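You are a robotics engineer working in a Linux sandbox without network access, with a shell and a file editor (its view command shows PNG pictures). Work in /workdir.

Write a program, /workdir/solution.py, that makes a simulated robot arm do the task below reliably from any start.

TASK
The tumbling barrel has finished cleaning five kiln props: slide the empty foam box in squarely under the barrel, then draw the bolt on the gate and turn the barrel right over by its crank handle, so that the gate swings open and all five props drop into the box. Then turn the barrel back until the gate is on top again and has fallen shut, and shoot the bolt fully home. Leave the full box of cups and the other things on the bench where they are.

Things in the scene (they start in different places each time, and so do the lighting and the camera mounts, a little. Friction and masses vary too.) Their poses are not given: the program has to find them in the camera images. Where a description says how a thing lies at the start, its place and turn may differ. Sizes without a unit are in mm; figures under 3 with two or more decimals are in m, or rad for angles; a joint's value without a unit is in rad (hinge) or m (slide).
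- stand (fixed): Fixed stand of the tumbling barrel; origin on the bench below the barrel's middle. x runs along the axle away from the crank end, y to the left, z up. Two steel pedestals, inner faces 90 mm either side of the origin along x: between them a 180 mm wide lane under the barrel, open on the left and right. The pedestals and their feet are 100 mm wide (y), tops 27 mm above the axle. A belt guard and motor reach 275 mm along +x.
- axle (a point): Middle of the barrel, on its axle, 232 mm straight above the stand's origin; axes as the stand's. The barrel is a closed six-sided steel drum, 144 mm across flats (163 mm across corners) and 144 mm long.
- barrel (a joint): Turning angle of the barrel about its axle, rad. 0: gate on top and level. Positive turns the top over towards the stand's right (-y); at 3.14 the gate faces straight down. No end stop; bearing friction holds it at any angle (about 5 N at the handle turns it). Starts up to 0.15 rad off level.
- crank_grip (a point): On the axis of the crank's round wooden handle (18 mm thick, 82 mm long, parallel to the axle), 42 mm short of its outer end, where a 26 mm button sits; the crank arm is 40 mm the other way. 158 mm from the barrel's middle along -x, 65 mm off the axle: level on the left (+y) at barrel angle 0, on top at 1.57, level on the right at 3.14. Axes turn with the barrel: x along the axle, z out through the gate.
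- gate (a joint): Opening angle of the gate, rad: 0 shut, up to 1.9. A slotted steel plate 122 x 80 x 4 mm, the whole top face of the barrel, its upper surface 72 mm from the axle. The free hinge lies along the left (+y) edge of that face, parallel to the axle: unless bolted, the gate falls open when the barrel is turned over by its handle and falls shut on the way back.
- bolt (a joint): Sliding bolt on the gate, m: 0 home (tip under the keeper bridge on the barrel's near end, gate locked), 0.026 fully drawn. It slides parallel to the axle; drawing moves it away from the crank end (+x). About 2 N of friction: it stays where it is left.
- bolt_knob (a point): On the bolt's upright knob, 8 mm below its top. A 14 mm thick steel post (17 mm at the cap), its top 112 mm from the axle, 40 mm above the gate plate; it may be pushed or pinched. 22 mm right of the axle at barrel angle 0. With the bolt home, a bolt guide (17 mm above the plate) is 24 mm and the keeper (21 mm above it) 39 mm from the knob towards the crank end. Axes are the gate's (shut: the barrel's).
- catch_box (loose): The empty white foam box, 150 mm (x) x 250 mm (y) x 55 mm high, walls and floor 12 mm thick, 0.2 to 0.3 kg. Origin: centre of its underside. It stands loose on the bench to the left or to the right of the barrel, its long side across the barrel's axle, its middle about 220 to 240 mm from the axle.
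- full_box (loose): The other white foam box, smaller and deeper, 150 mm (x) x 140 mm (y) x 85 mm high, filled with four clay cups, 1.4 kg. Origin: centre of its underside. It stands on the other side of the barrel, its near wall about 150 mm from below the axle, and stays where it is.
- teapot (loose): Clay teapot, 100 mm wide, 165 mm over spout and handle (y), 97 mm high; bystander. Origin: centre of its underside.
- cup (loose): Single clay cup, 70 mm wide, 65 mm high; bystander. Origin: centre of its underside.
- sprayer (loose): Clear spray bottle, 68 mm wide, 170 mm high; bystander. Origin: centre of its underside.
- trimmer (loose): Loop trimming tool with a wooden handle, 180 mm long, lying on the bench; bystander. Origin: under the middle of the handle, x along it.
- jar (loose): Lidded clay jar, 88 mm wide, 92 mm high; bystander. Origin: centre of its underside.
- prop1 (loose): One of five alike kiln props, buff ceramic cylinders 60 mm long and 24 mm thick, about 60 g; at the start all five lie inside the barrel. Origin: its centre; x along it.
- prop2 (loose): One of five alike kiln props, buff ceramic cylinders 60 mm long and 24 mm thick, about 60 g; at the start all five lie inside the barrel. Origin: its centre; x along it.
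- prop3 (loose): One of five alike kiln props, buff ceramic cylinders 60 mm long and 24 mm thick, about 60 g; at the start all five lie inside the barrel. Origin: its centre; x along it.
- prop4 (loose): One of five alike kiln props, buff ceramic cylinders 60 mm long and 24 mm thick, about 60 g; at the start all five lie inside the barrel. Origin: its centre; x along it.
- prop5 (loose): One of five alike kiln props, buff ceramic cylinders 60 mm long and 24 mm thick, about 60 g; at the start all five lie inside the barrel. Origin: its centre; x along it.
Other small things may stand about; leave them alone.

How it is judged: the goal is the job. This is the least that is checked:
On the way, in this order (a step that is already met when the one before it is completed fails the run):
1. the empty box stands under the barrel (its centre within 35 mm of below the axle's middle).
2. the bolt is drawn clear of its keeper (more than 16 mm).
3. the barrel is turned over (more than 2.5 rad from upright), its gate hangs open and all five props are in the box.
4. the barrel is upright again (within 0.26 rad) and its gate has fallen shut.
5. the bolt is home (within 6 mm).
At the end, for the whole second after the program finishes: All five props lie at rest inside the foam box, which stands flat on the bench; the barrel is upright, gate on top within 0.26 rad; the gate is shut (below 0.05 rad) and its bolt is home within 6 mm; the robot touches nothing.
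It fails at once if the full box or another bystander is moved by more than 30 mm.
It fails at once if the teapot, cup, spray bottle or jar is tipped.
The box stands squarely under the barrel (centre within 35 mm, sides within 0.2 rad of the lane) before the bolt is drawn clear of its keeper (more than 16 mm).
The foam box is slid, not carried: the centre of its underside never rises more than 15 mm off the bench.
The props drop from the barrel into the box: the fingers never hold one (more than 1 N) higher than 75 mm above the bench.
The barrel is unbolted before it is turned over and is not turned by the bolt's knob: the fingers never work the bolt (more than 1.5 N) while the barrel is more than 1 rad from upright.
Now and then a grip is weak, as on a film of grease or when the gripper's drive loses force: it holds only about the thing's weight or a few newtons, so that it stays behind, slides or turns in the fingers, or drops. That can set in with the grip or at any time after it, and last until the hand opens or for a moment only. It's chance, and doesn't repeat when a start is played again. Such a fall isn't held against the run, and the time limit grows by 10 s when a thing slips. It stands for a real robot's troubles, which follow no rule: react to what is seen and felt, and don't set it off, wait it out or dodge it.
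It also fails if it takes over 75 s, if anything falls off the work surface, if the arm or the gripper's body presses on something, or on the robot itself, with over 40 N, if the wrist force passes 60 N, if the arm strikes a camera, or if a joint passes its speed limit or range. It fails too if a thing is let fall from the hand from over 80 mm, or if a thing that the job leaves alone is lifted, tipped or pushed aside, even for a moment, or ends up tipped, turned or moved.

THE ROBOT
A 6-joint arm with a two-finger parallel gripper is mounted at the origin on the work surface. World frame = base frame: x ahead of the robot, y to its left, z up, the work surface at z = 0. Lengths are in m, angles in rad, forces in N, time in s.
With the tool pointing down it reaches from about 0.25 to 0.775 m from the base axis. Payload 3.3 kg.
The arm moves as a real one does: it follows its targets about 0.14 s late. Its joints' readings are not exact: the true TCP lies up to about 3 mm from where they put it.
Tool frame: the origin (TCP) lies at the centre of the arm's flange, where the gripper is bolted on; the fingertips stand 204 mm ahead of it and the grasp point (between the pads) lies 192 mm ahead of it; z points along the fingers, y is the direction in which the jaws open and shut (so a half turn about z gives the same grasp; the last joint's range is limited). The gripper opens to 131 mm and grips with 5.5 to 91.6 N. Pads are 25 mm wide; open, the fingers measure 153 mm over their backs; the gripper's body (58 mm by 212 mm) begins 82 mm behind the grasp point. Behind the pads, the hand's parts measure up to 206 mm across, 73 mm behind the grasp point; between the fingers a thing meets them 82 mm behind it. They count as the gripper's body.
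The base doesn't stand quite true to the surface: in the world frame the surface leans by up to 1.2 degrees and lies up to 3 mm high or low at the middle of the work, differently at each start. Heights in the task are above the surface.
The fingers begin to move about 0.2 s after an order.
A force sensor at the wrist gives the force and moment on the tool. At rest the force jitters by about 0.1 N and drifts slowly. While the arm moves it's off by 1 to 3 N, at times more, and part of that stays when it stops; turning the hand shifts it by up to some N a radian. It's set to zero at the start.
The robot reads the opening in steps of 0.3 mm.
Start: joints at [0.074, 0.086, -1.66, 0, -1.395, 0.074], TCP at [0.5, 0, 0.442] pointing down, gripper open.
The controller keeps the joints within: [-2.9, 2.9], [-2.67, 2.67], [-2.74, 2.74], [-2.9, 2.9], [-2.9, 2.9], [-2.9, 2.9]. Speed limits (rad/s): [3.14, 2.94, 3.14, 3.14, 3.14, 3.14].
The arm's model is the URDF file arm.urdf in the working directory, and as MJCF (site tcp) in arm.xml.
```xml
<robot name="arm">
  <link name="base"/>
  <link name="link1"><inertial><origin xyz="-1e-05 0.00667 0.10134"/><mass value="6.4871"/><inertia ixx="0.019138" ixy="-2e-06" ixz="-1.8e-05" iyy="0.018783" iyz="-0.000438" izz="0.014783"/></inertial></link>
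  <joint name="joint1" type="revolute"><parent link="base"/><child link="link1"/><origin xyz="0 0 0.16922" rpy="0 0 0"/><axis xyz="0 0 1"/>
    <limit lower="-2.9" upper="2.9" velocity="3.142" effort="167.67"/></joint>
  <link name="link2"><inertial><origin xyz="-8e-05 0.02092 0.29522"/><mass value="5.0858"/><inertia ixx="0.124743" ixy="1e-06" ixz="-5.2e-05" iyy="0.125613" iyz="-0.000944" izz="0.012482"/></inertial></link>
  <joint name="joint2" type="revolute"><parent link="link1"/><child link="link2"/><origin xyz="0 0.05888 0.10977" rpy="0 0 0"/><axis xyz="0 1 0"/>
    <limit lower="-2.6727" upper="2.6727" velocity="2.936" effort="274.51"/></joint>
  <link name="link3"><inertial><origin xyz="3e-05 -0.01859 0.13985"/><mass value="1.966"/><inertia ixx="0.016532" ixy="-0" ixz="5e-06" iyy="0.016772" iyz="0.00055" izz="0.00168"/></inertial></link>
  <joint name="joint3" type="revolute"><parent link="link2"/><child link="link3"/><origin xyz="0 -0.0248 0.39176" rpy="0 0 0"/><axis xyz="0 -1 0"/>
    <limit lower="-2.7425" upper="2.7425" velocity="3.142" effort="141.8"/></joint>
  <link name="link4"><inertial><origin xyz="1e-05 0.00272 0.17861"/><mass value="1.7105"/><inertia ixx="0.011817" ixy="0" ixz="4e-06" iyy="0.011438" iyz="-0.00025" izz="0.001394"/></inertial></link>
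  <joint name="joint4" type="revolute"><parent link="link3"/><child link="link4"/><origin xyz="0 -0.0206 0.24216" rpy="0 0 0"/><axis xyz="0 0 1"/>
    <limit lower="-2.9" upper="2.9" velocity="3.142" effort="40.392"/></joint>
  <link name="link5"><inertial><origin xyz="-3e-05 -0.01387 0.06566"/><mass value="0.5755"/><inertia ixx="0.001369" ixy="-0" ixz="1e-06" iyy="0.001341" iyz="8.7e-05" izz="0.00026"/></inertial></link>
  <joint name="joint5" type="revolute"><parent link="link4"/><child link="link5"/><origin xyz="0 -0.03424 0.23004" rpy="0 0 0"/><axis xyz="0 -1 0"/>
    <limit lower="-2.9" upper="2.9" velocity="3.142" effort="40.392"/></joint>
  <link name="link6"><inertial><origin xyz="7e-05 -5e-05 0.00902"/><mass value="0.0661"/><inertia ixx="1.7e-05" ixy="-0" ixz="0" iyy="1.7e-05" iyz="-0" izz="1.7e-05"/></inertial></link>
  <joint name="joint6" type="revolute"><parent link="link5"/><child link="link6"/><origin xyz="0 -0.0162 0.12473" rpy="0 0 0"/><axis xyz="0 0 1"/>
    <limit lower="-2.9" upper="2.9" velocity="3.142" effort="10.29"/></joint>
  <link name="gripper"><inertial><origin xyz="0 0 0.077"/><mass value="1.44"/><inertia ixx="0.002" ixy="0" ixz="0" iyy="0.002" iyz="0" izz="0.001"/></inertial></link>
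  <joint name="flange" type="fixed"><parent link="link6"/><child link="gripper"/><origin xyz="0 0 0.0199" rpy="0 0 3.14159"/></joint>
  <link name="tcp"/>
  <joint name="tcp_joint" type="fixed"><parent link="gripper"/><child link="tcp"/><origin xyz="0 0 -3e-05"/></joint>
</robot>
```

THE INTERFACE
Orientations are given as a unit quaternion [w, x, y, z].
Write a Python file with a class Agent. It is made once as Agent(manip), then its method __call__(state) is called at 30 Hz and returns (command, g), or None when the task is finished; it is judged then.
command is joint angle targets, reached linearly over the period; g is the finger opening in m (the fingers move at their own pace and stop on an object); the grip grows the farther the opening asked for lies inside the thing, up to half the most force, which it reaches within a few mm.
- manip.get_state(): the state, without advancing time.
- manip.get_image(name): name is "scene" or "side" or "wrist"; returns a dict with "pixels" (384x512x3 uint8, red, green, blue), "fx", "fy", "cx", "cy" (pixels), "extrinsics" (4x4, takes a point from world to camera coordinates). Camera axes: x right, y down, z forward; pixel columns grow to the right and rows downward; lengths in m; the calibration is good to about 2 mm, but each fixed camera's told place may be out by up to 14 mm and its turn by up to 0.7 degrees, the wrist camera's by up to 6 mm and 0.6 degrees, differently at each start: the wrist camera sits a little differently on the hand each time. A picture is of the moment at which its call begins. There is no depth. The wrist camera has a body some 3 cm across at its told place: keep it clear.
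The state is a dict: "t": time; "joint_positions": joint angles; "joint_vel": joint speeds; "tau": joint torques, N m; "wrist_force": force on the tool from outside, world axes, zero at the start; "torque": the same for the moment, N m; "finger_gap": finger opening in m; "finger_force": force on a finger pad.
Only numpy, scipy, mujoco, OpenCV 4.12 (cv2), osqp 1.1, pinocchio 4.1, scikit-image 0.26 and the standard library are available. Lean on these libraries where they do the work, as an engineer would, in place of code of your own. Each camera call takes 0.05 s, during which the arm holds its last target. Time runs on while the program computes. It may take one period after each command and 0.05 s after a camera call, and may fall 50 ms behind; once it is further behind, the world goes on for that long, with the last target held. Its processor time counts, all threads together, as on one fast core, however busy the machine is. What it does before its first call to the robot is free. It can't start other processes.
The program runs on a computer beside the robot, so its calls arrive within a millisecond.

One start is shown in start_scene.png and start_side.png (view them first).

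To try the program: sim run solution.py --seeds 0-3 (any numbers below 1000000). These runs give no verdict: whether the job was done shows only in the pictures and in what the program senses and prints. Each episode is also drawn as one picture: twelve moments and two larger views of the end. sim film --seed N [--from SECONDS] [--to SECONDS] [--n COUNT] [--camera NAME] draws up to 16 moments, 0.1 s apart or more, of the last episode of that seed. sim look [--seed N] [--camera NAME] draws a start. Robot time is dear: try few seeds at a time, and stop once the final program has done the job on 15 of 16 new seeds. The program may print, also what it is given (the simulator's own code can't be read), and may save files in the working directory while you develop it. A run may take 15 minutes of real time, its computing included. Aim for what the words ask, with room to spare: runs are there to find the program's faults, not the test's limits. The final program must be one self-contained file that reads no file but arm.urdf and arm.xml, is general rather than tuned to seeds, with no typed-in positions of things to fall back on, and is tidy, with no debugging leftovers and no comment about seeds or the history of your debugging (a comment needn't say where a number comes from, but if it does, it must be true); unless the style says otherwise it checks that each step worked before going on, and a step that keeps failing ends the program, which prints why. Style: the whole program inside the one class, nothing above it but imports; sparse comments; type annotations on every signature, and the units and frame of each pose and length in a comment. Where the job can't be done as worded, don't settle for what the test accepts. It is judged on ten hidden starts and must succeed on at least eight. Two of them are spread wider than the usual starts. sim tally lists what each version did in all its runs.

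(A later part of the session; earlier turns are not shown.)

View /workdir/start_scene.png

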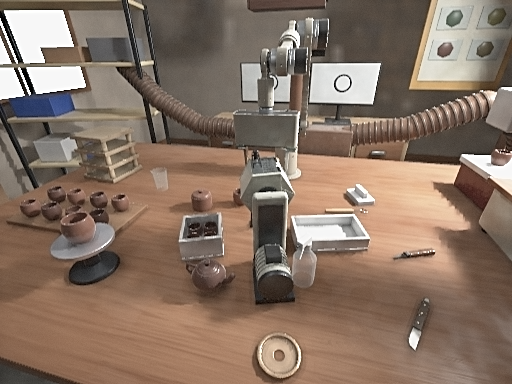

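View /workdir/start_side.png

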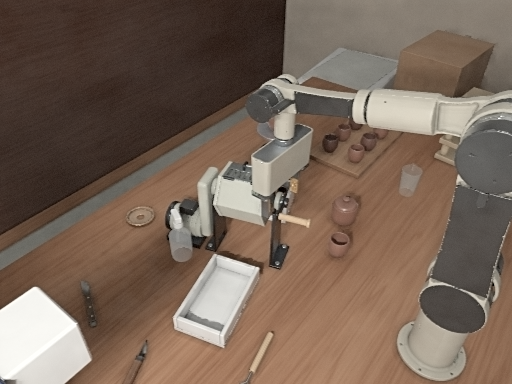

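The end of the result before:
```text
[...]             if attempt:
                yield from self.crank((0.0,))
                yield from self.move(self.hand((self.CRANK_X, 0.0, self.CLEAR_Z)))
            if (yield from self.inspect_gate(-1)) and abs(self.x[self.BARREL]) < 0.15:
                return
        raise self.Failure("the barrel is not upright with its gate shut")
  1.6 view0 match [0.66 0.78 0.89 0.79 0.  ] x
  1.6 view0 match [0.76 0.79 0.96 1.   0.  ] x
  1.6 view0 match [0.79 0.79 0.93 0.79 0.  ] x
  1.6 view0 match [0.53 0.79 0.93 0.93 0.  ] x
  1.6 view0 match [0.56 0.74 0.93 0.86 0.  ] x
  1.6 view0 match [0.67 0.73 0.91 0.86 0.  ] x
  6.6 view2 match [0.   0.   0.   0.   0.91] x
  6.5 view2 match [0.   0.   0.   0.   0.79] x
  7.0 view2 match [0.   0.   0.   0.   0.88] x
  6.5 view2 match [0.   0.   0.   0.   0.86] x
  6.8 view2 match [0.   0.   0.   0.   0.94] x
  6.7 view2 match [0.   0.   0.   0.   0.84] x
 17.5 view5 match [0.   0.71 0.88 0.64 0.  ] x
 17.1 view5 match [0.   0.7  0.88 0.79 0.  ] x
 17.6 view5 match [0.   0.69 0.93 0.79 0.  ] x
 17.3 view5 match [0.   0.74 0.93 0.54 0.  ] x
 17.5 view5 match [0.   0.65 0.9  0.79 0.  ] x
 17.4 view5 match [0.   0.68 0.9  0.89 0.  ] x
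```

```bash
cd /workdir && cat solution.py
```

```bash
cd /workdir && time sim run solution.py --seeds 100-103
```

```text
from collections import deque
from collections.abc import Callable, Generator
from itertools import product
from typing import Any

import cv2
import mujoco
import numpy as np
from scipy.spatial import ConvexHull
from scipy.spatial.transform import Rotation
from skimage.morphology import remove_small_holes


class Agent:
    """Empties the tumbling barrel into the foam box.

    Lengths are in m, angles in rad, forces in N, times in s. Poses are 4x4 matrices.
    A "hand pose" is the tool frame moved to the grasp point, given in the stand frame;
    so is every place passed to hand() unless its comment names another frame. Shifts
    multiplied onto a hand pose from the left are in the stand frame too; jaw openings are in m.
    The scene is tracked by fitting the outlines of a solid model to wrist pictures.
    """

    DT = 1 / 30  # s
    GRASP_AHEAD = 0.192  # m, TCP to grasp point along tool z
    AXLE_Z = 0.232  # m, stand frame
    CRANK_X, CRANK_R = -0.160, 0.065  # m, barrel frame: where the handle is held
    KNOB = (-0.028, -0.022, 0.112)  # m, barrel frame: top of the knob, bolt home
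    GATE_Z = 0.072  # m, barrel frame: upper face of the shut gate
    SLOT_PITCH = 0.0161  # m, between the gate's slots
    WALL_X = -0.069  # m, box frame: middle of the long wall nearer the crank
    WALL = 0.012  # m, thickness of the box's walls
    PROPS = 5
    JOINT_LIMIT = np.array([2.9, 2.67, 2.74, 2.9, 2.9, 2.9]) - 0.05  # rad
    JOINT_SPEED = 1.9  # rad/s
    BOLT_TRAVEL = 0.026  # m
    CLEAR_Z = 0.385  # m, stand frame: grasp point height at which the fingers pass over everything

    # Scene estimate: stand place (world) and roll, pitch, yaw; barrel angle and bolt travel;
    # box x, y, yaw (stand frame); wrist camera's mount error (camera frame, shift and turn).
    X, Y, Z, ROLL, PITCH, YAW, BARREL, BOLT, BOX_X, BOX_Y, BOX_YAW = range(11)
    PRIOR = np.array([0.02, 0.02, 0.003, 0.012, 0.012, 0.05, 0.1, 5e-4, 0.02, 0.02, 0.1]
                     + [0.004] * 3 + [0.006, 0.006, 0.01])
    ARM_ERROR = np.array([0.001] * 3 + [0.002] * 3 + [0.0] * 11)  # changes between views
    STAND, DRUM, PLATE, SLIDE, BOX = range(5)
    # How log brightness and redness change on leaving a solid across its outline,
    # and whether the opposite change counts too.
    DARK, BUFF, GREY, CREASE, HIDDEN = (1, 0, 0), (0, 8, 0), (0, 6, 0), (1, 0, 1), (0, 0, 0)

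    Steps = Generator[None, None, Any]

    class Failure(Exception):
        """A step cannot be completed."""

    def __init__(self, manip: Any) -> None:
        cv2.setNumThreads(1)
        self.manip = manip
        self.arm = mujoco.MjModel.from_xml_path("arm.xml")
        self.arm_data = mujoco.MjData(self.arm)
        self.build_model()
        self.x = np.zeros(len(self.PRIOR))
        self.cov = np.diag(self.PRIOR ** 2)
        self.state: dict[str, Any] = {}
        self.q = np.zeros(6)
        self.opening = 0.131  # m
        self.on_crank = False
        self.pitch = 0.0  # rad about the jaws' axis: brings the wrist nearer when the crank is far off
        self.pad_forces: deque[float] = deque(maxlen=24)  # N, over the last 0.8 s
        self.steps = self.job()

    def __call__(self, state: dict[str, Any]) -> tuple[np.ndarray, float] | None:
        if not self.state:
            self.q = np.array(state["joint_positions"])
        self.state = state
        self.pad_forces.append(state["finger_force"])
        try:
            next(self.steps)
        except StopIteration:
            return None
        except self.Failure as failure:
            print(f"Stopped at {state['t']:.1f} s: {failure}")
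            return None
        return self.q.copy(), self.opening

    # ---------------------------------------------------------------- geometry

    @staticmethod
    def pose(place: Any = (0, 0, 0), turn: Any = (0, 0, 0)) -> np.ndarray:
        """Pose, or stack of poses, from a place (m) and a rotation vector (rad)."""
        place, turn = np.asarray(place, float), np.array(turn, float)
        out = np.zeros(np.broadcast_shapes(place.shape, turn.shape)[:-1] + (4, 4))
        out[..., :3, :3] = Rotation.from_rotvec(turn).as_matrix()
        out[..., :3, 3] = place
        out[..., 3, 3] = 1
        return out

    def hand(self, place: Any, yaw: float = 0.0, lean: float = 0.0) -> np.ndarray:
        """Hand at place (m), pointing down, turned by yaw, its wrist then leant towards +y."""
        return self.pose(place, (-lean, 0, 0)) @ self.pose(turn=(0, 0, yaw)) @ np.diag([1, -1, -1, 1])

    def backed(self, hand: np.ndarray, distance: float) -> np.ndarray:
        """The hand pose drawn back along the fingers by distance (m)."""
        return hand @ self.pose((0, 0, -distance))

    def blend(self, start: np.ndarray, end: np.ndarray, share: float) -> np.ndarray:
        """The pose a share of the way between two poses given in the same frame."""
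        turn = Rotation.from_matrix(start[:3, :3].T @ end[:3, :3]).as_rotvec()
        out = start @ self.pose(turn=share * turn)
        out[:3, 3] += share * (end[:3, 3] - start[:3, 3])
        return out

    def frames(self, xs: np.ndarray) -> np.ndarray:
        """World poses of the five parts for each of n scene estimates: (n, 5, 4, 4)."""
        ex, ey, ez = np.eye(3)
        stand = (self.pose(xs[:, :3], xs[:, [self.ROLL]] * ex + xs[:, [self.PITCH]] * ey)
                 @ self.pose(turn=xs[:, [self.YAW]] * ez))
        drum = stand @ self.pose(self.AXLE_Z * ez, xs[:, [self.BARREL]] * ex)
        slide = drum @ self.pose(xs[:, [self.BOLT]] * ex)
        box = stand @ self.pose(xs[:, [self.BOX_X]] * ex + xs[:, [self.BOX_Y]] * ey,
                                xs[:, [self.BOX_YAW]] * ez)
        return np.stack([stand, drum, drum, slide, box], axis=1)

    def frame(self, part: int) -> np.ndarray:
        """World pose of one part as now estimated."""
        return self.frames(self.x[None])[0, part]

    def in_stand(self, part: int) -> np.ndarray:
        """Pose of one part in the stand frame."""
        return np.linalg.inv(self.frame(self.STAND)) @ self.frame(part)

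    # ------------------------------------------------------------- scene model

    @staticmethod
    def block(xs: tuple, ys: tuple, zs: tuple) -> np.ndarray:
        """Corners of a cuboid, in the unit of its limits."""
        return np.array([(x, y, z) for x in xs for y in ys for z in zs], float)

    @staticmethod
    def rod(xs: tuple, y: float, z: float, radius: float, sides: int = 12) -> np.ndarray:
        """Corners of a prism along x, in the unit of its arguments."""
        ring = np.arange(sides) * 2 * np.pi / sides
        return np.array([(x, y + radius * np.cos(a), z + radius * np.sin(a)) for x in xs for a in ring])

    def solids(self) -> list[tuple[int, tuple[int, int, int], np.ndarray]]:
        """Convex solids as (part, look, corners); corners in mm, in the part's frame."""
        block, rod = self.block, self.rod
        knob_x, knob_y, knob_z = np.multiply(self.KNOB, 1000)
        out = [
            (self.DRUM, self.GREY, rod((-62, 62), 0, 0, 82, 6)),
            (self.DRUM, self.GREY, rod((-72, -62), 0, 0, 83.5, 6)),
            (self.DRUM, self.GREY, rod((62, 72), 0, 0, 83.5, 6)),
            (self.DRUM, self.DARK, rod((-55, -25), 42, 72, 4)),
            (self.DRUM, self.DARK, rod((25, 55), 42, 72, 4)),
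            (self.DRUM, self.DARK, block((-118, -110), (-10, 75), (-8, 8))),
            (self.DRUM, self.BUFF, rod((-199, -118), 65, 0, 9)),
            (self.DRUM, self.BUFF, rod((-205, -199), 65, 0, 13)),
            (self.DRUM, self.HIDDEN, block((-71, -63), (-33, -11), (72, 93))),
            (self.PLATE, self.DARK, block((-56, -48), (-34, -10), (80, 89))),
            (self.PLATE, self.DARK, block((10, 18), (-34, -10), (80, 89))),
            (self.SLIDE, self.DARK, rod((knob_z - 4, knob_z), knob_x, knob_y, 8.5)[:, [1, 2, 0]]),
            (self.STAND, self.DARK, rod((-124, -110), 0, 232, 14)),
            (self.STAND, self.GREY, rod((-103, -91), 0, 232, 26, 20)),
            (self.STAND, self.DARK, rod((-76, -72), 0, 232, 32, 20)),
            (self.STAND, self.HIDDEN, block((90, 140), (-40, 40), (30, 285))),
            (self.STAND, self.HIDDEN, block((125, 275), (-55, 55), (0, 120))),
            (self.STAND, self.HIDDEN, block((-98, -90), (-25, 25), (0, 225))),
            (self.STAND, self.DARK, block((-129, -91), (-50, 50), (0, 8))),
            (self.STAND, self.DARK, block((91, 129), (-50, 50), (0, 8))),
            (self.BOX, self.GREY, block((-75, 75), (-125, 125), (0, 55))),
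            (self.BOX, self.CREASE, block((-63, 63), (-113, 113), (55, 55.1))),
            (self.BOX, self.CREASE, block((-74.5, 74.5), (-124.5, 124.5), (55, 55.1))),
        ]
        out += [(self.PLATE, self.DARK, block((x - 3.7, x + 3.7), (-5, 29), (72, 72.1)))
                for x in 1000 * self.SLOT_PITCH * np.arange(-3, 4)]
        return out

    def build_model(self) -> None:
        """Samples every solid's edges and keeps its faces for the occlusion test."""
        solids, rows, self.blockers = self.solids(), [], []
        for number, (part, look, corners) in enumerate(solids):
            hull = ConvexHull(corners / 1000)
            if np.ptp(corners, axis=0).min() > 1:
                self.blockers.append((number, part, np.unique(hull.equations.round(6), axis=0)))
            spacing = {self.BOX: 0.010, self.SLIDE: 0.002}.get(part, 0.006)  # m
            for i, j in {(i, j) for i, near in enumerate(hull.neighbors) for j in near if i < j}:
                left, right = hull.equations[i, :3], hull.equations[j, :3]
                if look == self.HIDDEN or left @ right > 0.999:
                    continue
                a, b = hull.points[np.intersect1d(hull.simplices[i], hull.simplices[j])]
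                length = np.linalg.norm(b - a)
                count = round(length / spacing)
                rows += [np.r_[a + (b - a) * (k + 0.5) / count, (b - a) / length, left, right, look, part, number]
                         for k in range(count)]
        table = np.array(rows)
        for number, part, faces in self.blockers:
            touching = (table[:, :3] @ faces[:, :3].T + faces[:, 3]).max(axis=1) < 0.002
            alike = (table[:, 12:16] == [*solids[number][1], part]).all(axis=1)
            table = table[~(touching & alike & (table[:, 16] != number))]  # seams show no outline
        self.edges = {"point": table[:, 0:3], "along": table[:, 3:6], "left": table[:, 6:9],
                      "right": table[:, 9:12], "look": table[:, 12:14], "either": table[:, 14] > 0,
                      "part": table[:, 15].astype(int), "solid": table[:, 16].astype(int)}

    # ------------------------------------------------------------------ vision

    def make_view(self, image: dict[str, Any], state: dict[str, Any]) -> dict[str, Any]:
        """Adds to a wrist picture its brightness, redness, their gradients and the hand's mask."""
        rgb = image["pixels"].astype(np.float32)
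        maps = [np.log(rgb.mean(axis=2) + 10), (rgb[..., 0] - rgb[..., 1]) / (rgb[..., 0] + rgb[..., 1] + 20)]
        slopes = [cv2.Sobel(cv2.GaussianBlur(m, (0, 0), 0.7), cv2.CV_32F, dx, 1 - dx, scale=1 / 8)
                  for m in maps for dx in (1, 0)]
        view = {"rgb": rgb, "bright": maps[0], "red": maps[1], "slopes": cv2.merge(slopes),
                "extrinsics": np.asarray(image["extrinsics"]),
                "focal": np.array([image["fx"], image["fy"]]), "centre": np.array([image["cx"], image["cy"]])}
        tool = self.forward(state["joint_positions"])
        half = state["finger_gap"] / 2
        # The hand's body and fingers: m, tool axes, from the grasp point.
        blocks = [self.block((-0.03, 0.03), (-0.11, 0.11), (-0.1, -0.08))]
        blocks += [[(x, side * (half + y), z) for x in (-0.015, 0.015)
                    for y, z in ((-0.003, 0.013), (0.010, 0.013), (-0.003, -0.08), (0.028, -0.08))]
                   for side in (-1, 1)]
        view["free"] = np.ones(rgb.shape[:2], np.uint8)
        for corners in blocks:
            self.fill(view["free"], self.pixels(view, tool, np.array(corners)), 0)
        return view

    def to_camera(self, view: dict[str, Any], xs: np.ndarray) -> np.ndarray:
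        """World-to-camera transforms with the mount error of each estimate taken out."""
        return self.pose(xs[:, -6:-3], xs[:, -3:]) @ view["extrinsics"]

    def pixels(self, view: dict[str, Any], frame: np.ndarray, points: np.ndarray) -> np.ndarray:
        """Pixel places of points (m) given in a frame whose world pose is known."""
        relative = self.to_camera(view, self.x[None])[0] @ frame
        seen = points @ relative[:3, :3].T + relative[:3, 3]
        return seen[..., :2] / np.maximum(seen[..., 2:], 1e-3) * view["focal"] + view["centre"]

    @staticmethod
    def fill(image: np.ndarray, places: np.ndarray, value: int) -> None:
        """Paints the convex hull of some pixel places."""
        cv2.fillConvexPoly(image, cv2.convexHull(np.rint(places).astype(np.int32)), value)

    @staticmethod
    def sample(image: np.ndarray, places: np.ndarray) -> np.ndarray:
        """Image values at an (n, m, 2) array of pixel places; zero outside."""
        return cv2.remap(image, places.astype(np.float32), None, cv2.INTER_LINEAR)

    def plan_view(self, view: dict[str, Any], image: np.ndarray, frame: np.ndarray, height: float,
                  xs: np.ndarray, ys: np.ndarray) -> np.ndarray:
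        """The image resampled on a grid (m; rows xs, columns ys) at a height in a frame."""
        grid = np.stack(np.broadcast_arrays(xs[:, None], ys[None, :], height), axis=-1)
        return self.sample(image, self.pixels(view, frame, grid))

    def unblocked(self, parts: np.ndarray, seen: np.ndarray, solid: np.ndarray) -> np.ndarray:
        """Which points (m, camera frame) are hidden by no solid other than their own."""
        clear = np.ones(len(seen), bool)
        for number, part, faces in self.blockers:
            normals = faces[:, :3] @ parts[part, :3, :3].T
            room = normals @ parts[part, :3, 3] - faces[:, 3] - 0.0008
            rate = seen @ normals.T + 1e-12
            crossing = room / rate
            enter = np.where(rate < 0, crossing, 0).max(axis=1)
            leave = np.where(rate > 0, crossing, 1).min(axis=1)
            clear &= (enter >= np.minimum(leave, 1)) | (solid == number)
        return clear

    def outline(self, view: dict[str, Any], x: np.ndarray, wanted: tuple[int, ...]) -> dict[str, np.ndarray]:
        """Visible outline samples of the wanted parts, with their outward normals in the image."""
        parts = self.to_camera(view, x[None])[0] @ self.frames(x[None])[0]
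        edges = self.edges
        eye = np.linalg.inv(parts)[edges["part"], :3, 3]
        ray = edges["point"] - eye
        rim = ((ray * edges["left"]).sum(1) * (ray * edges["right"]).sum(1) < 0) & np.isin(edges["part"], wanted)
        edges = {key: value[rim] for key, value in edges.items()}
< truncated lines 273-578 >
...k

    def job(self) -> Steps:
        side = yield from self.survey()
        yield from self.place_box(side)
        if not (yield from self.inspect_gate(side)):
            raise self.Failure("the gate cannot be made out")
        yield from self.set_bolt(self.BOLT_TRAVEL, side)
        count = yield from self.pour((np.pi + 0.2, np.pi - 0.3, np.pi + 0.15))
        if count < self.PROPS and self.state["t"] < 46:  # s; a second pour and the bolt need about 27 s
            count = yield from self.pour((np.pi + 0.35, np.pi - 0.5, np.pi + 0.35))
        yield from self.right_barrel()
        yield from self.set_bolt(0.0, -1)
        if count < self.PROPS:
            raise self.Failure(f"the gate is bolted again, but only {count} props can be made out in the box")
        print(f"Done at {self.state['t']:.1f} s.")

    def survey(self) -> Steps:
        """Finds the stand and the empty box; returns the box's side (+1 left, -1 right)."""
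        machine = (self.STAND, self.DRUM, self.PLATE, self.SLIDE)
        # Until the stand is found its frame is the world's, so these viewpoints are in m, world frame.
        start = self.forward(self.q)[:2, 3]
        yield from self.move(self.hand((*start, self.CLEAR_Z)))
        for across, pitch in ((0.0, 0.06), (0.0, 0.25), (0.15, 0.0), (-0.15, 0.0)):
            yield from self.move(self.pose((start[0] + 0.05, across, 0.5), (0, -pitch, 0)) @ self.hand((0, 0, 0)))
            view = yield from self.look()
            guess = self.find_stand(view)
            self.x[[self.X, self.Y, self.YAW]] = guess[[self.X, self.Y, self.YAW]]
            match = self.refine(view, guess, machine)
            if match[self.PLATE] > 0.6 and match[self.DRUM] > 0.45:
                break
            self.x, self.cov = np.zeros(len(self.PRIOR)), np.diag(self.PRIOR ** 2)
        else:
            raise self.Failure("the barrel cannot be found")
        side = self.find_side(view)
        # A second picture with the hand turned reveals the camera's mount error.
        yield from self.move(self.within_reach(self.hand((-0.1, side * 0.025, 0.46), side * np.pi / 2)))
        view = yield from self.look()
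        self.refine(view, self.register(view, machine, 0.018), machine)
        if not self.locate_box(view, side * 0.232, 0.032):
            raise self.Failure("the empty box cannot be found")
        return side

    def locate_box(self, view: dict[str, Any], place: float, spread: float) -> bool:
        """Measures the box afresh, searching spread (m) either side of a place (m, stand y)."""
        self.loosen({self.BOX_X: 0.02, self.BOX_Y: 0.02, self.BOX_YAW: 0.1})
        before = self.x, self.cov
        self.x = self.find_box(view, self.x, place + np.arange(-spread, spread + 0.001, 0.032))
        if self.refine(view, self.x, (self.BOX,))[self.BOX] > 0.42:
            return True
        self.x, self.cov = before
        return False

    def place_box(self, side: int) -> Steps:
        """Slides the box in by its long wall until it is seen to stand under the barrel."""
        yaw = side * np.pi / 2
        tolerance = (0.008, 0.015, 0.08)  # m, m, rad, stand frame
        for _ in range(5):
            yield from self.slide_box(side)
            outer = side * (max(side * self.x[self.BOX_Y], 0) + 0.11)
            for hand in (self.hand((-0.05, outer, 0.13), yaw, side * 0.55),
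                         self.hand((-0.08, side * 0.19, 0.24), yaw, side * 0.3)):
                yield from self.move(self.within_reach(hand))
                if self.locate_box((yield from self.look()), side * 0.128, 0.128):
                    break
            else:
                raise self.Failure("the box cannot be found again")
            if (np.abs(self.x[[self.BOX_X, self.BOX_Y, self.BOX_YAW]]) < tolerance).all():
                yield from self.move(self.within_reach(self.hand((-0.1, side * 0.16, self.CLEAR_Z), yaw)))
                return
        raise self.Failure("the box will not go squarely under the barrel")

    def slide_box(self, side: int) -> Steps:
        """One go: pinches the wall, squares the box to the lane, slides it in and lets go."""
        # along, hold: m, box frame; above, stop: m, stand frame.
        # The hand leans outwards to clear the barrel; out of reach so, it stands upright and goes part way.
        yaw, above = side * np.pi / 2, self.pose((0, side * 0.015, 0.085))
        for along, lean, stop in ((0.085, 0.3, 0.0), (0.085, 0.0, 0.06), (0.04, 0.0, 0.105)):
            hold = self.hand((self.WALL_X, side * along, 0.04), yaw, side * lean)
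            if self.reachable(self.pose((0, side * 0.01, 0)) @ above @ self.in_stand(self.BOX) @ hold):
                break
        if side * (self.in_stand(self.BOX) @ hold)[1, 3] < 0.075:
            raise self.Failure("the box is too far under the barrel to be gripped")
        self.opening = 0.045
        if self.here()[2, 3] > 0.3:
            place = (self.in_stand(self.BOX) @ hold)[:2, 3]
            yield from self.move(self.within_reach(self.hand((*place, self.CLEAR_Z), yaw)))
        yield from self.move(above @ self.in_stand(self.BOX) @ hold)
        view = yield from self.look()
        self.loosen({self.BOX_X: 0.004, self.BOX_Y: 0.003})
        near = np.linspace(-0.006, 0.006, 13)  # m, stand frame
        x = self.search(view, self.x, (self.BOX,), {self.BOX_X: 2 * near, self.BOX_Y: near})[1]
        if self.refine(view, x, (self.BOX,))[self.BOX] < 0.42:
            return
        if (yield from self.approach(self.in_stand(self.BOX) @ hold, 0.12)):
            yield from self.wait(0.1)
            unloaded = self.force()
            yield from self.set_jaws(self.WALL - 0.0003)
            yield from self.move(self.pose((0, 0, 0.0008)) @ self.here())  # the arm sags a little as it sets off
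            # The box must be square before its leading end comes between the pedestals: m, stand y.
            distance = side * self.x[self.BOX_Y]
            square = side * max(distance - 0.03, min(distance + 0.005, 0.195))
            if (abs(self.state["finger_gap"] - self.WALL) < 0.003 and (yield from self.drag_box(square, unloaded))
                    and (yield from self.box_followed())):
                yield from self.drag_box(side * stop, unloaded)
        yield from self.set_jaws(0.035)
        yield from self.move(self.backed(self.here(), 0.05))

    def drag_box(self, place: float, unloaded: np.ndarray) -> Steps:
        """Slides the pinched box to a place (m, stand y) on the lane's centre line."""
        start, goal = self.in_stand(self.BOX), self.pose((0, place, 0))
        hold = np.linalg.inv(start) @ self.here()
        seconds = 0.6 + np.linalg.norm(goal[:3, 3] - start[:3, 3]) / 0.1 + 3 * abs(self.x[self.BOX_YAW])
        arrived = yield from self.follow(lambda share: self.blend(start, goal, share) @ hold, seconds, 24.0,
                                         widest=self.WALL + 0.003, unloaded=unloaded)
        box = self.here() @ np.linalg.inv(hold)
        self.x[[self.BOX_X, self.BOX_Y, self.BOX_YAW]] = box[0, 3], box[1, 3], np.arctan2(box[1, 0], box[0, 0])
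        return arrived

    def box_followed(self) -> Steps:
        """Whether the box's end wall is seen where the hand should have brought it."""
        view = yield from self.look()
        x = self.search(view, self.x, (self.BOX,), {self.BOX_Y: np.arange(-0.04, 0.041, 0.001),
                                                    self.BOX_YAW: np.arange(-0.2, 0.21, 0.01)})[1]
        slip = np.abs(x - self.x)
        return slip[self.BOX_Y] < 0.009 and slip[self.BOX_YAW] < 0.05

    def knob_hand(self, bolt: float, side: int) -> np.ndarray:
        """Hand pose with the jaws either side of the knob along the axle, for a bolt travel (m)."""
        place = np.add(self.KNOB, (bolt, 0, -0.002))  # m, barrel frame
        return self.in_stand(self.DRUM) @ self.hand(place, side * np.pi / 2)

    def inspect_gate(self, side: int) -> Steps:
        """Measures barrel angle and bolt from above the knob; returns whether the gate is seen shut."""
        self.opening = 0.036
        for aside in (0.025, 0.045):  # m, stand y
            bolt = self.x[self.BOLT]
            yield from self.move(self.within_reach(self.pose((0, -side * aside, 0.04)) @ self.knob_hand(bolt, side)))
            view = yield from self.look()
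            self.loosen({self.BARREL: 0.05, self.BOLT: 0.005})
            x = self.find_angle(view, (self.DRUM, self.PLATE), 0.3, 0.006)
            x = self.search(view, x, (self.SLIDE,), {self.BOLT: np.arange(-0.002, 0.0285, 0.0005) - bolt})[1]
            self.x[[self.BARREL, self.BOLT]] = x[[self.BARREL, self.BOLT]]
            match = self.refine(view, x, (self.DRUM, self.PLATE, self.SLIDE))
            if match[self.SLIDE] < 0.45:  # the knob is not clearly seen: keep what was felt
                self.x[self.BOLT] = bolt
            if match[self.PLATE] > 0.5:
                return True
        return False

    def set_bolt(self, goal: float, side: int) -> Steps:
        """Pushes the bolt against its stop at goal (m) and checks that it is there."""
        way = 1 if goal > 0 else -1
        play = 0.005  # m, between the knob and either pad
        for _ in range(3):
            start = np.clip(self.x[self.BOLT], 0, self.BOLT_TRAVEL)
            if (yield from self.approach(self.knob_hand(start, side), 0.08)):
                self.opening = 0.023
                near, past = (self.knob_hand(goal + way * beyond, side) for beyond in (0.001, 0.012))
                if (yield from self.approach(near, 0.03, 8.0)):
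                    yield from self.follow(lambda share: self.blend(near, past, share), 1.3, 5.0, steady=True)
                self.x[self.BOLT] = self.here()[0, 3] - self.KNOB[0] - way * play
                self.opening = 0.036
                yield from self.move(self.pose((-way * 0.003, 0, 0)) @ self.here())
            if not (yield from self.inspect_gate(side)):
                raise self.Failure("the gate is not seen shut")
            if abs(self.x[self.BOLT] - goal) < 0.003:
                return
        raise self.Failure("the bolt will not " + ("draw" if goal else "go home"))

    def crank_hand(self, angle: float) -> np.ndarray:
        """Hand pose with the handle between the pads at a barrel angle (rad).

        The hand leans with the crank so that a pad's face pushes the handle round, and reaches
        deeper either side of the top so that the handle rolls along the pad without jamming.
        """
        handle = (self.CRANK_X, self.CRANK_R * np.cos(angle), self.AXLE_Z + self.CRANK_R * np.sin(angle))
        depth = 0.016 - 0.013 * np.sin(angle)  # m, tool z: how far the grasp point reaches past the handle
        return self.backed(self.hand(handle, 0.0, (np.pi / 2 - angle) / 2) @ self.pose(turn=(0, self.pitch, 0)), -depth)

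    def measure_crank(self, spread: float) -> Steps:
        """Checks the crank's place in a picture, and its angle if that may be out by spread (rad)."""
        view = yield from self.look()
        near = np.linspace(-0.0075, 0.0075, 11)  # m, world frame
        x = self.search(view, self.x, (self.STAND,), {self.X: near, self.Y: near, self.Z: near[::2]})[1]
        self.refine(view, x, (self.STAND,))
        if spread:
            self.loosen({self.BARREL: 0.05})
            self.x[self.BARREL] = self.find_angle(view, (self.DRUM,), spread, 0.0015)[self.BARREL]

    def leave_crank(self) -> Steps:
        yield from self.set_jaws(0.05)
        yield from self.move(self.backed(self.here(), 0.065))
        self.on_crank = False

    def turn_barrel(self, goal: float) -> Steps:
        """Cranks the barrel to goal (rad), taking hold of the handle again whenever it is lost."""
        for attempt in range(4):
            if not self.on_crank:
                self.opening = 0.05
                yield from self.move(self.backed(self.crank_hand(self.x[self.BARREL]), 0.065))
                yield from self.measure_crank(0.6 if attempt else 0.0)
                if attempt and abs(self.x[self.BARREL] - goal) < 0.08:
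                    return
                self.on_crank = yield from self.approach(self.crank_hand(self.x[self.BARREL]), 0.1)
                if self.on_crank:
                    yield from self.set_jaws(0.0195)  # the handle must be free to turn in the jaws
            if self.on_crank:
                start = self.x[self.BARREL]
                turned = yield from self.follow(lambda share: self.crank_hand(start + share * (goal - start)),
                                                0.4 + abs(goal - start) / 0.9, 28.0, widest=0.028)
                self.x[self.BARREL] = np.pi / 2 - 2 * np.arcsin(self.here()[2, 1])
                if turned and max(self.pad_forces) > 0.3:
                    return
            yield from self.leave_crank()
        raise self.Failure("the barrel will not turn by its handle")

    def crank(self, angles: tuple[float, ...]) -> Steps:
        """Goes to the crank, turns the barrel through the angles (rad) and comes away above it."""
        for pitch in (0.0, 0.2, 0.4):
            self.pitch = pitch
            if all(self.reachable(self.backed(self.crank_hand(end), 0.07)) for end in (-0.2, np.pi + 0.35)):
                break
        self.opening = 0.05
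        yield from self.move(self.hand((self.CRANK_X, 0.05, self.CLEAR_Z), 0.0, 0.2))
        for angle in angles:
            yield from self.turn_barrel(angle)
        if self.on_crank:
            yield from self.leave_crank()
        yield from self.move(self.hand((self.CRANK_X, 0.04, 0.36), 0.0, 0.2))

    def pour(self, rocking: tuple[float, ...]) -> Steps:
        """Turns the barrel over through the angles (rad) and back; returns the props seen in the box."""
        yield from self.crank((*rocking, 0.0))
        # The props fall towards the right. The steep view sees behind the end wall, the slanting one further in.
        steep, slanting = self.hand((-0.1, -0.16, 0.26), 0.0, -0.22), self.hand((-0.1, -0.18, 0.21), 0.0, -0.62)
        yield from self.move(self.within_reach(steep), 0.25)
        view = yield from self.look()
        self.locate_box(view, 0.0, 0.0)
        count = self.count_props(view)
        if count < self.PROPS and self.reachable(slanting):
            yield from self.move(slanting)
            count = max(count, self.count_props((yield from self.look())))
        yield from self.move(self.within_reach(self.hand((-0.1, -0.13, self.CLEAR_Z), -0.7, -0.2)))
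        return count

    def right_barrel(self) -> Steps:
        """Makes sure that the barrel is upright with its gate shut."""
        for attempt in range(3):
            if attempt:
                yield from self.crank((0.0,))
                yield from self.move(self.hand((self.CRANK_X, 0.0, self.CLEAR_Z)))
            if (yield from self.inspect_gate(-1)) and abs(self.x[self.BARREL]) < 0.15:
                return
        raise self.Failure("the barrel is not upright with its gate shut")
```

```text
seed 100: ran (47.14 s, 1.32 s of it while the program computed)
  peaks (forces smoothed over 0.04 s; joint_speed as a share of its limit): {'wrist_N': 8.77, 'joint_speed': 0.59}
  printed:
    Done at 45.8 s.
seed 101: ran (46.82 s, 1.43 s of it while the program computed)
  peaks (forces smoothed over 0.04 s; joint_speed as a share of its limit): {'wrist_N': 10.29, 'joint_speed': 0.58}
  printed:
    Done at 45.5 s.
seed 102: ran (46.73 s, 1.44 s of it while the program computed)
  peaks (forces smoothed over 0.04 s; joint_speed as a share of its limit): {'wrist_N': 11.84, 'joint_speed': 0.59}
  printed:
    Done at 45.4 s.
seed 103: ran (47.63 s, 1.34 s of it while the program computed)
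  peaks (forces smoothed over 0.04 s; joint_speed as a share of its limit): {'wrist_N': 9.29, 'joint_speed': 0.58}
  printed:
    Done at 46.3 s.
seed 100 drawn, picture: /workdir/pics/film_28_100.png
seed 101 drawn, picture: /workdir/pics/film_28_101.png
seed 102 drawn, picture: /workdir/pics/film_28_102.png
seed 103 drawn, picture: /workdir/pics/film_28_103.png
4 run

real	1m23.784s
user	0m0.039s
sys	0m0.023s
```

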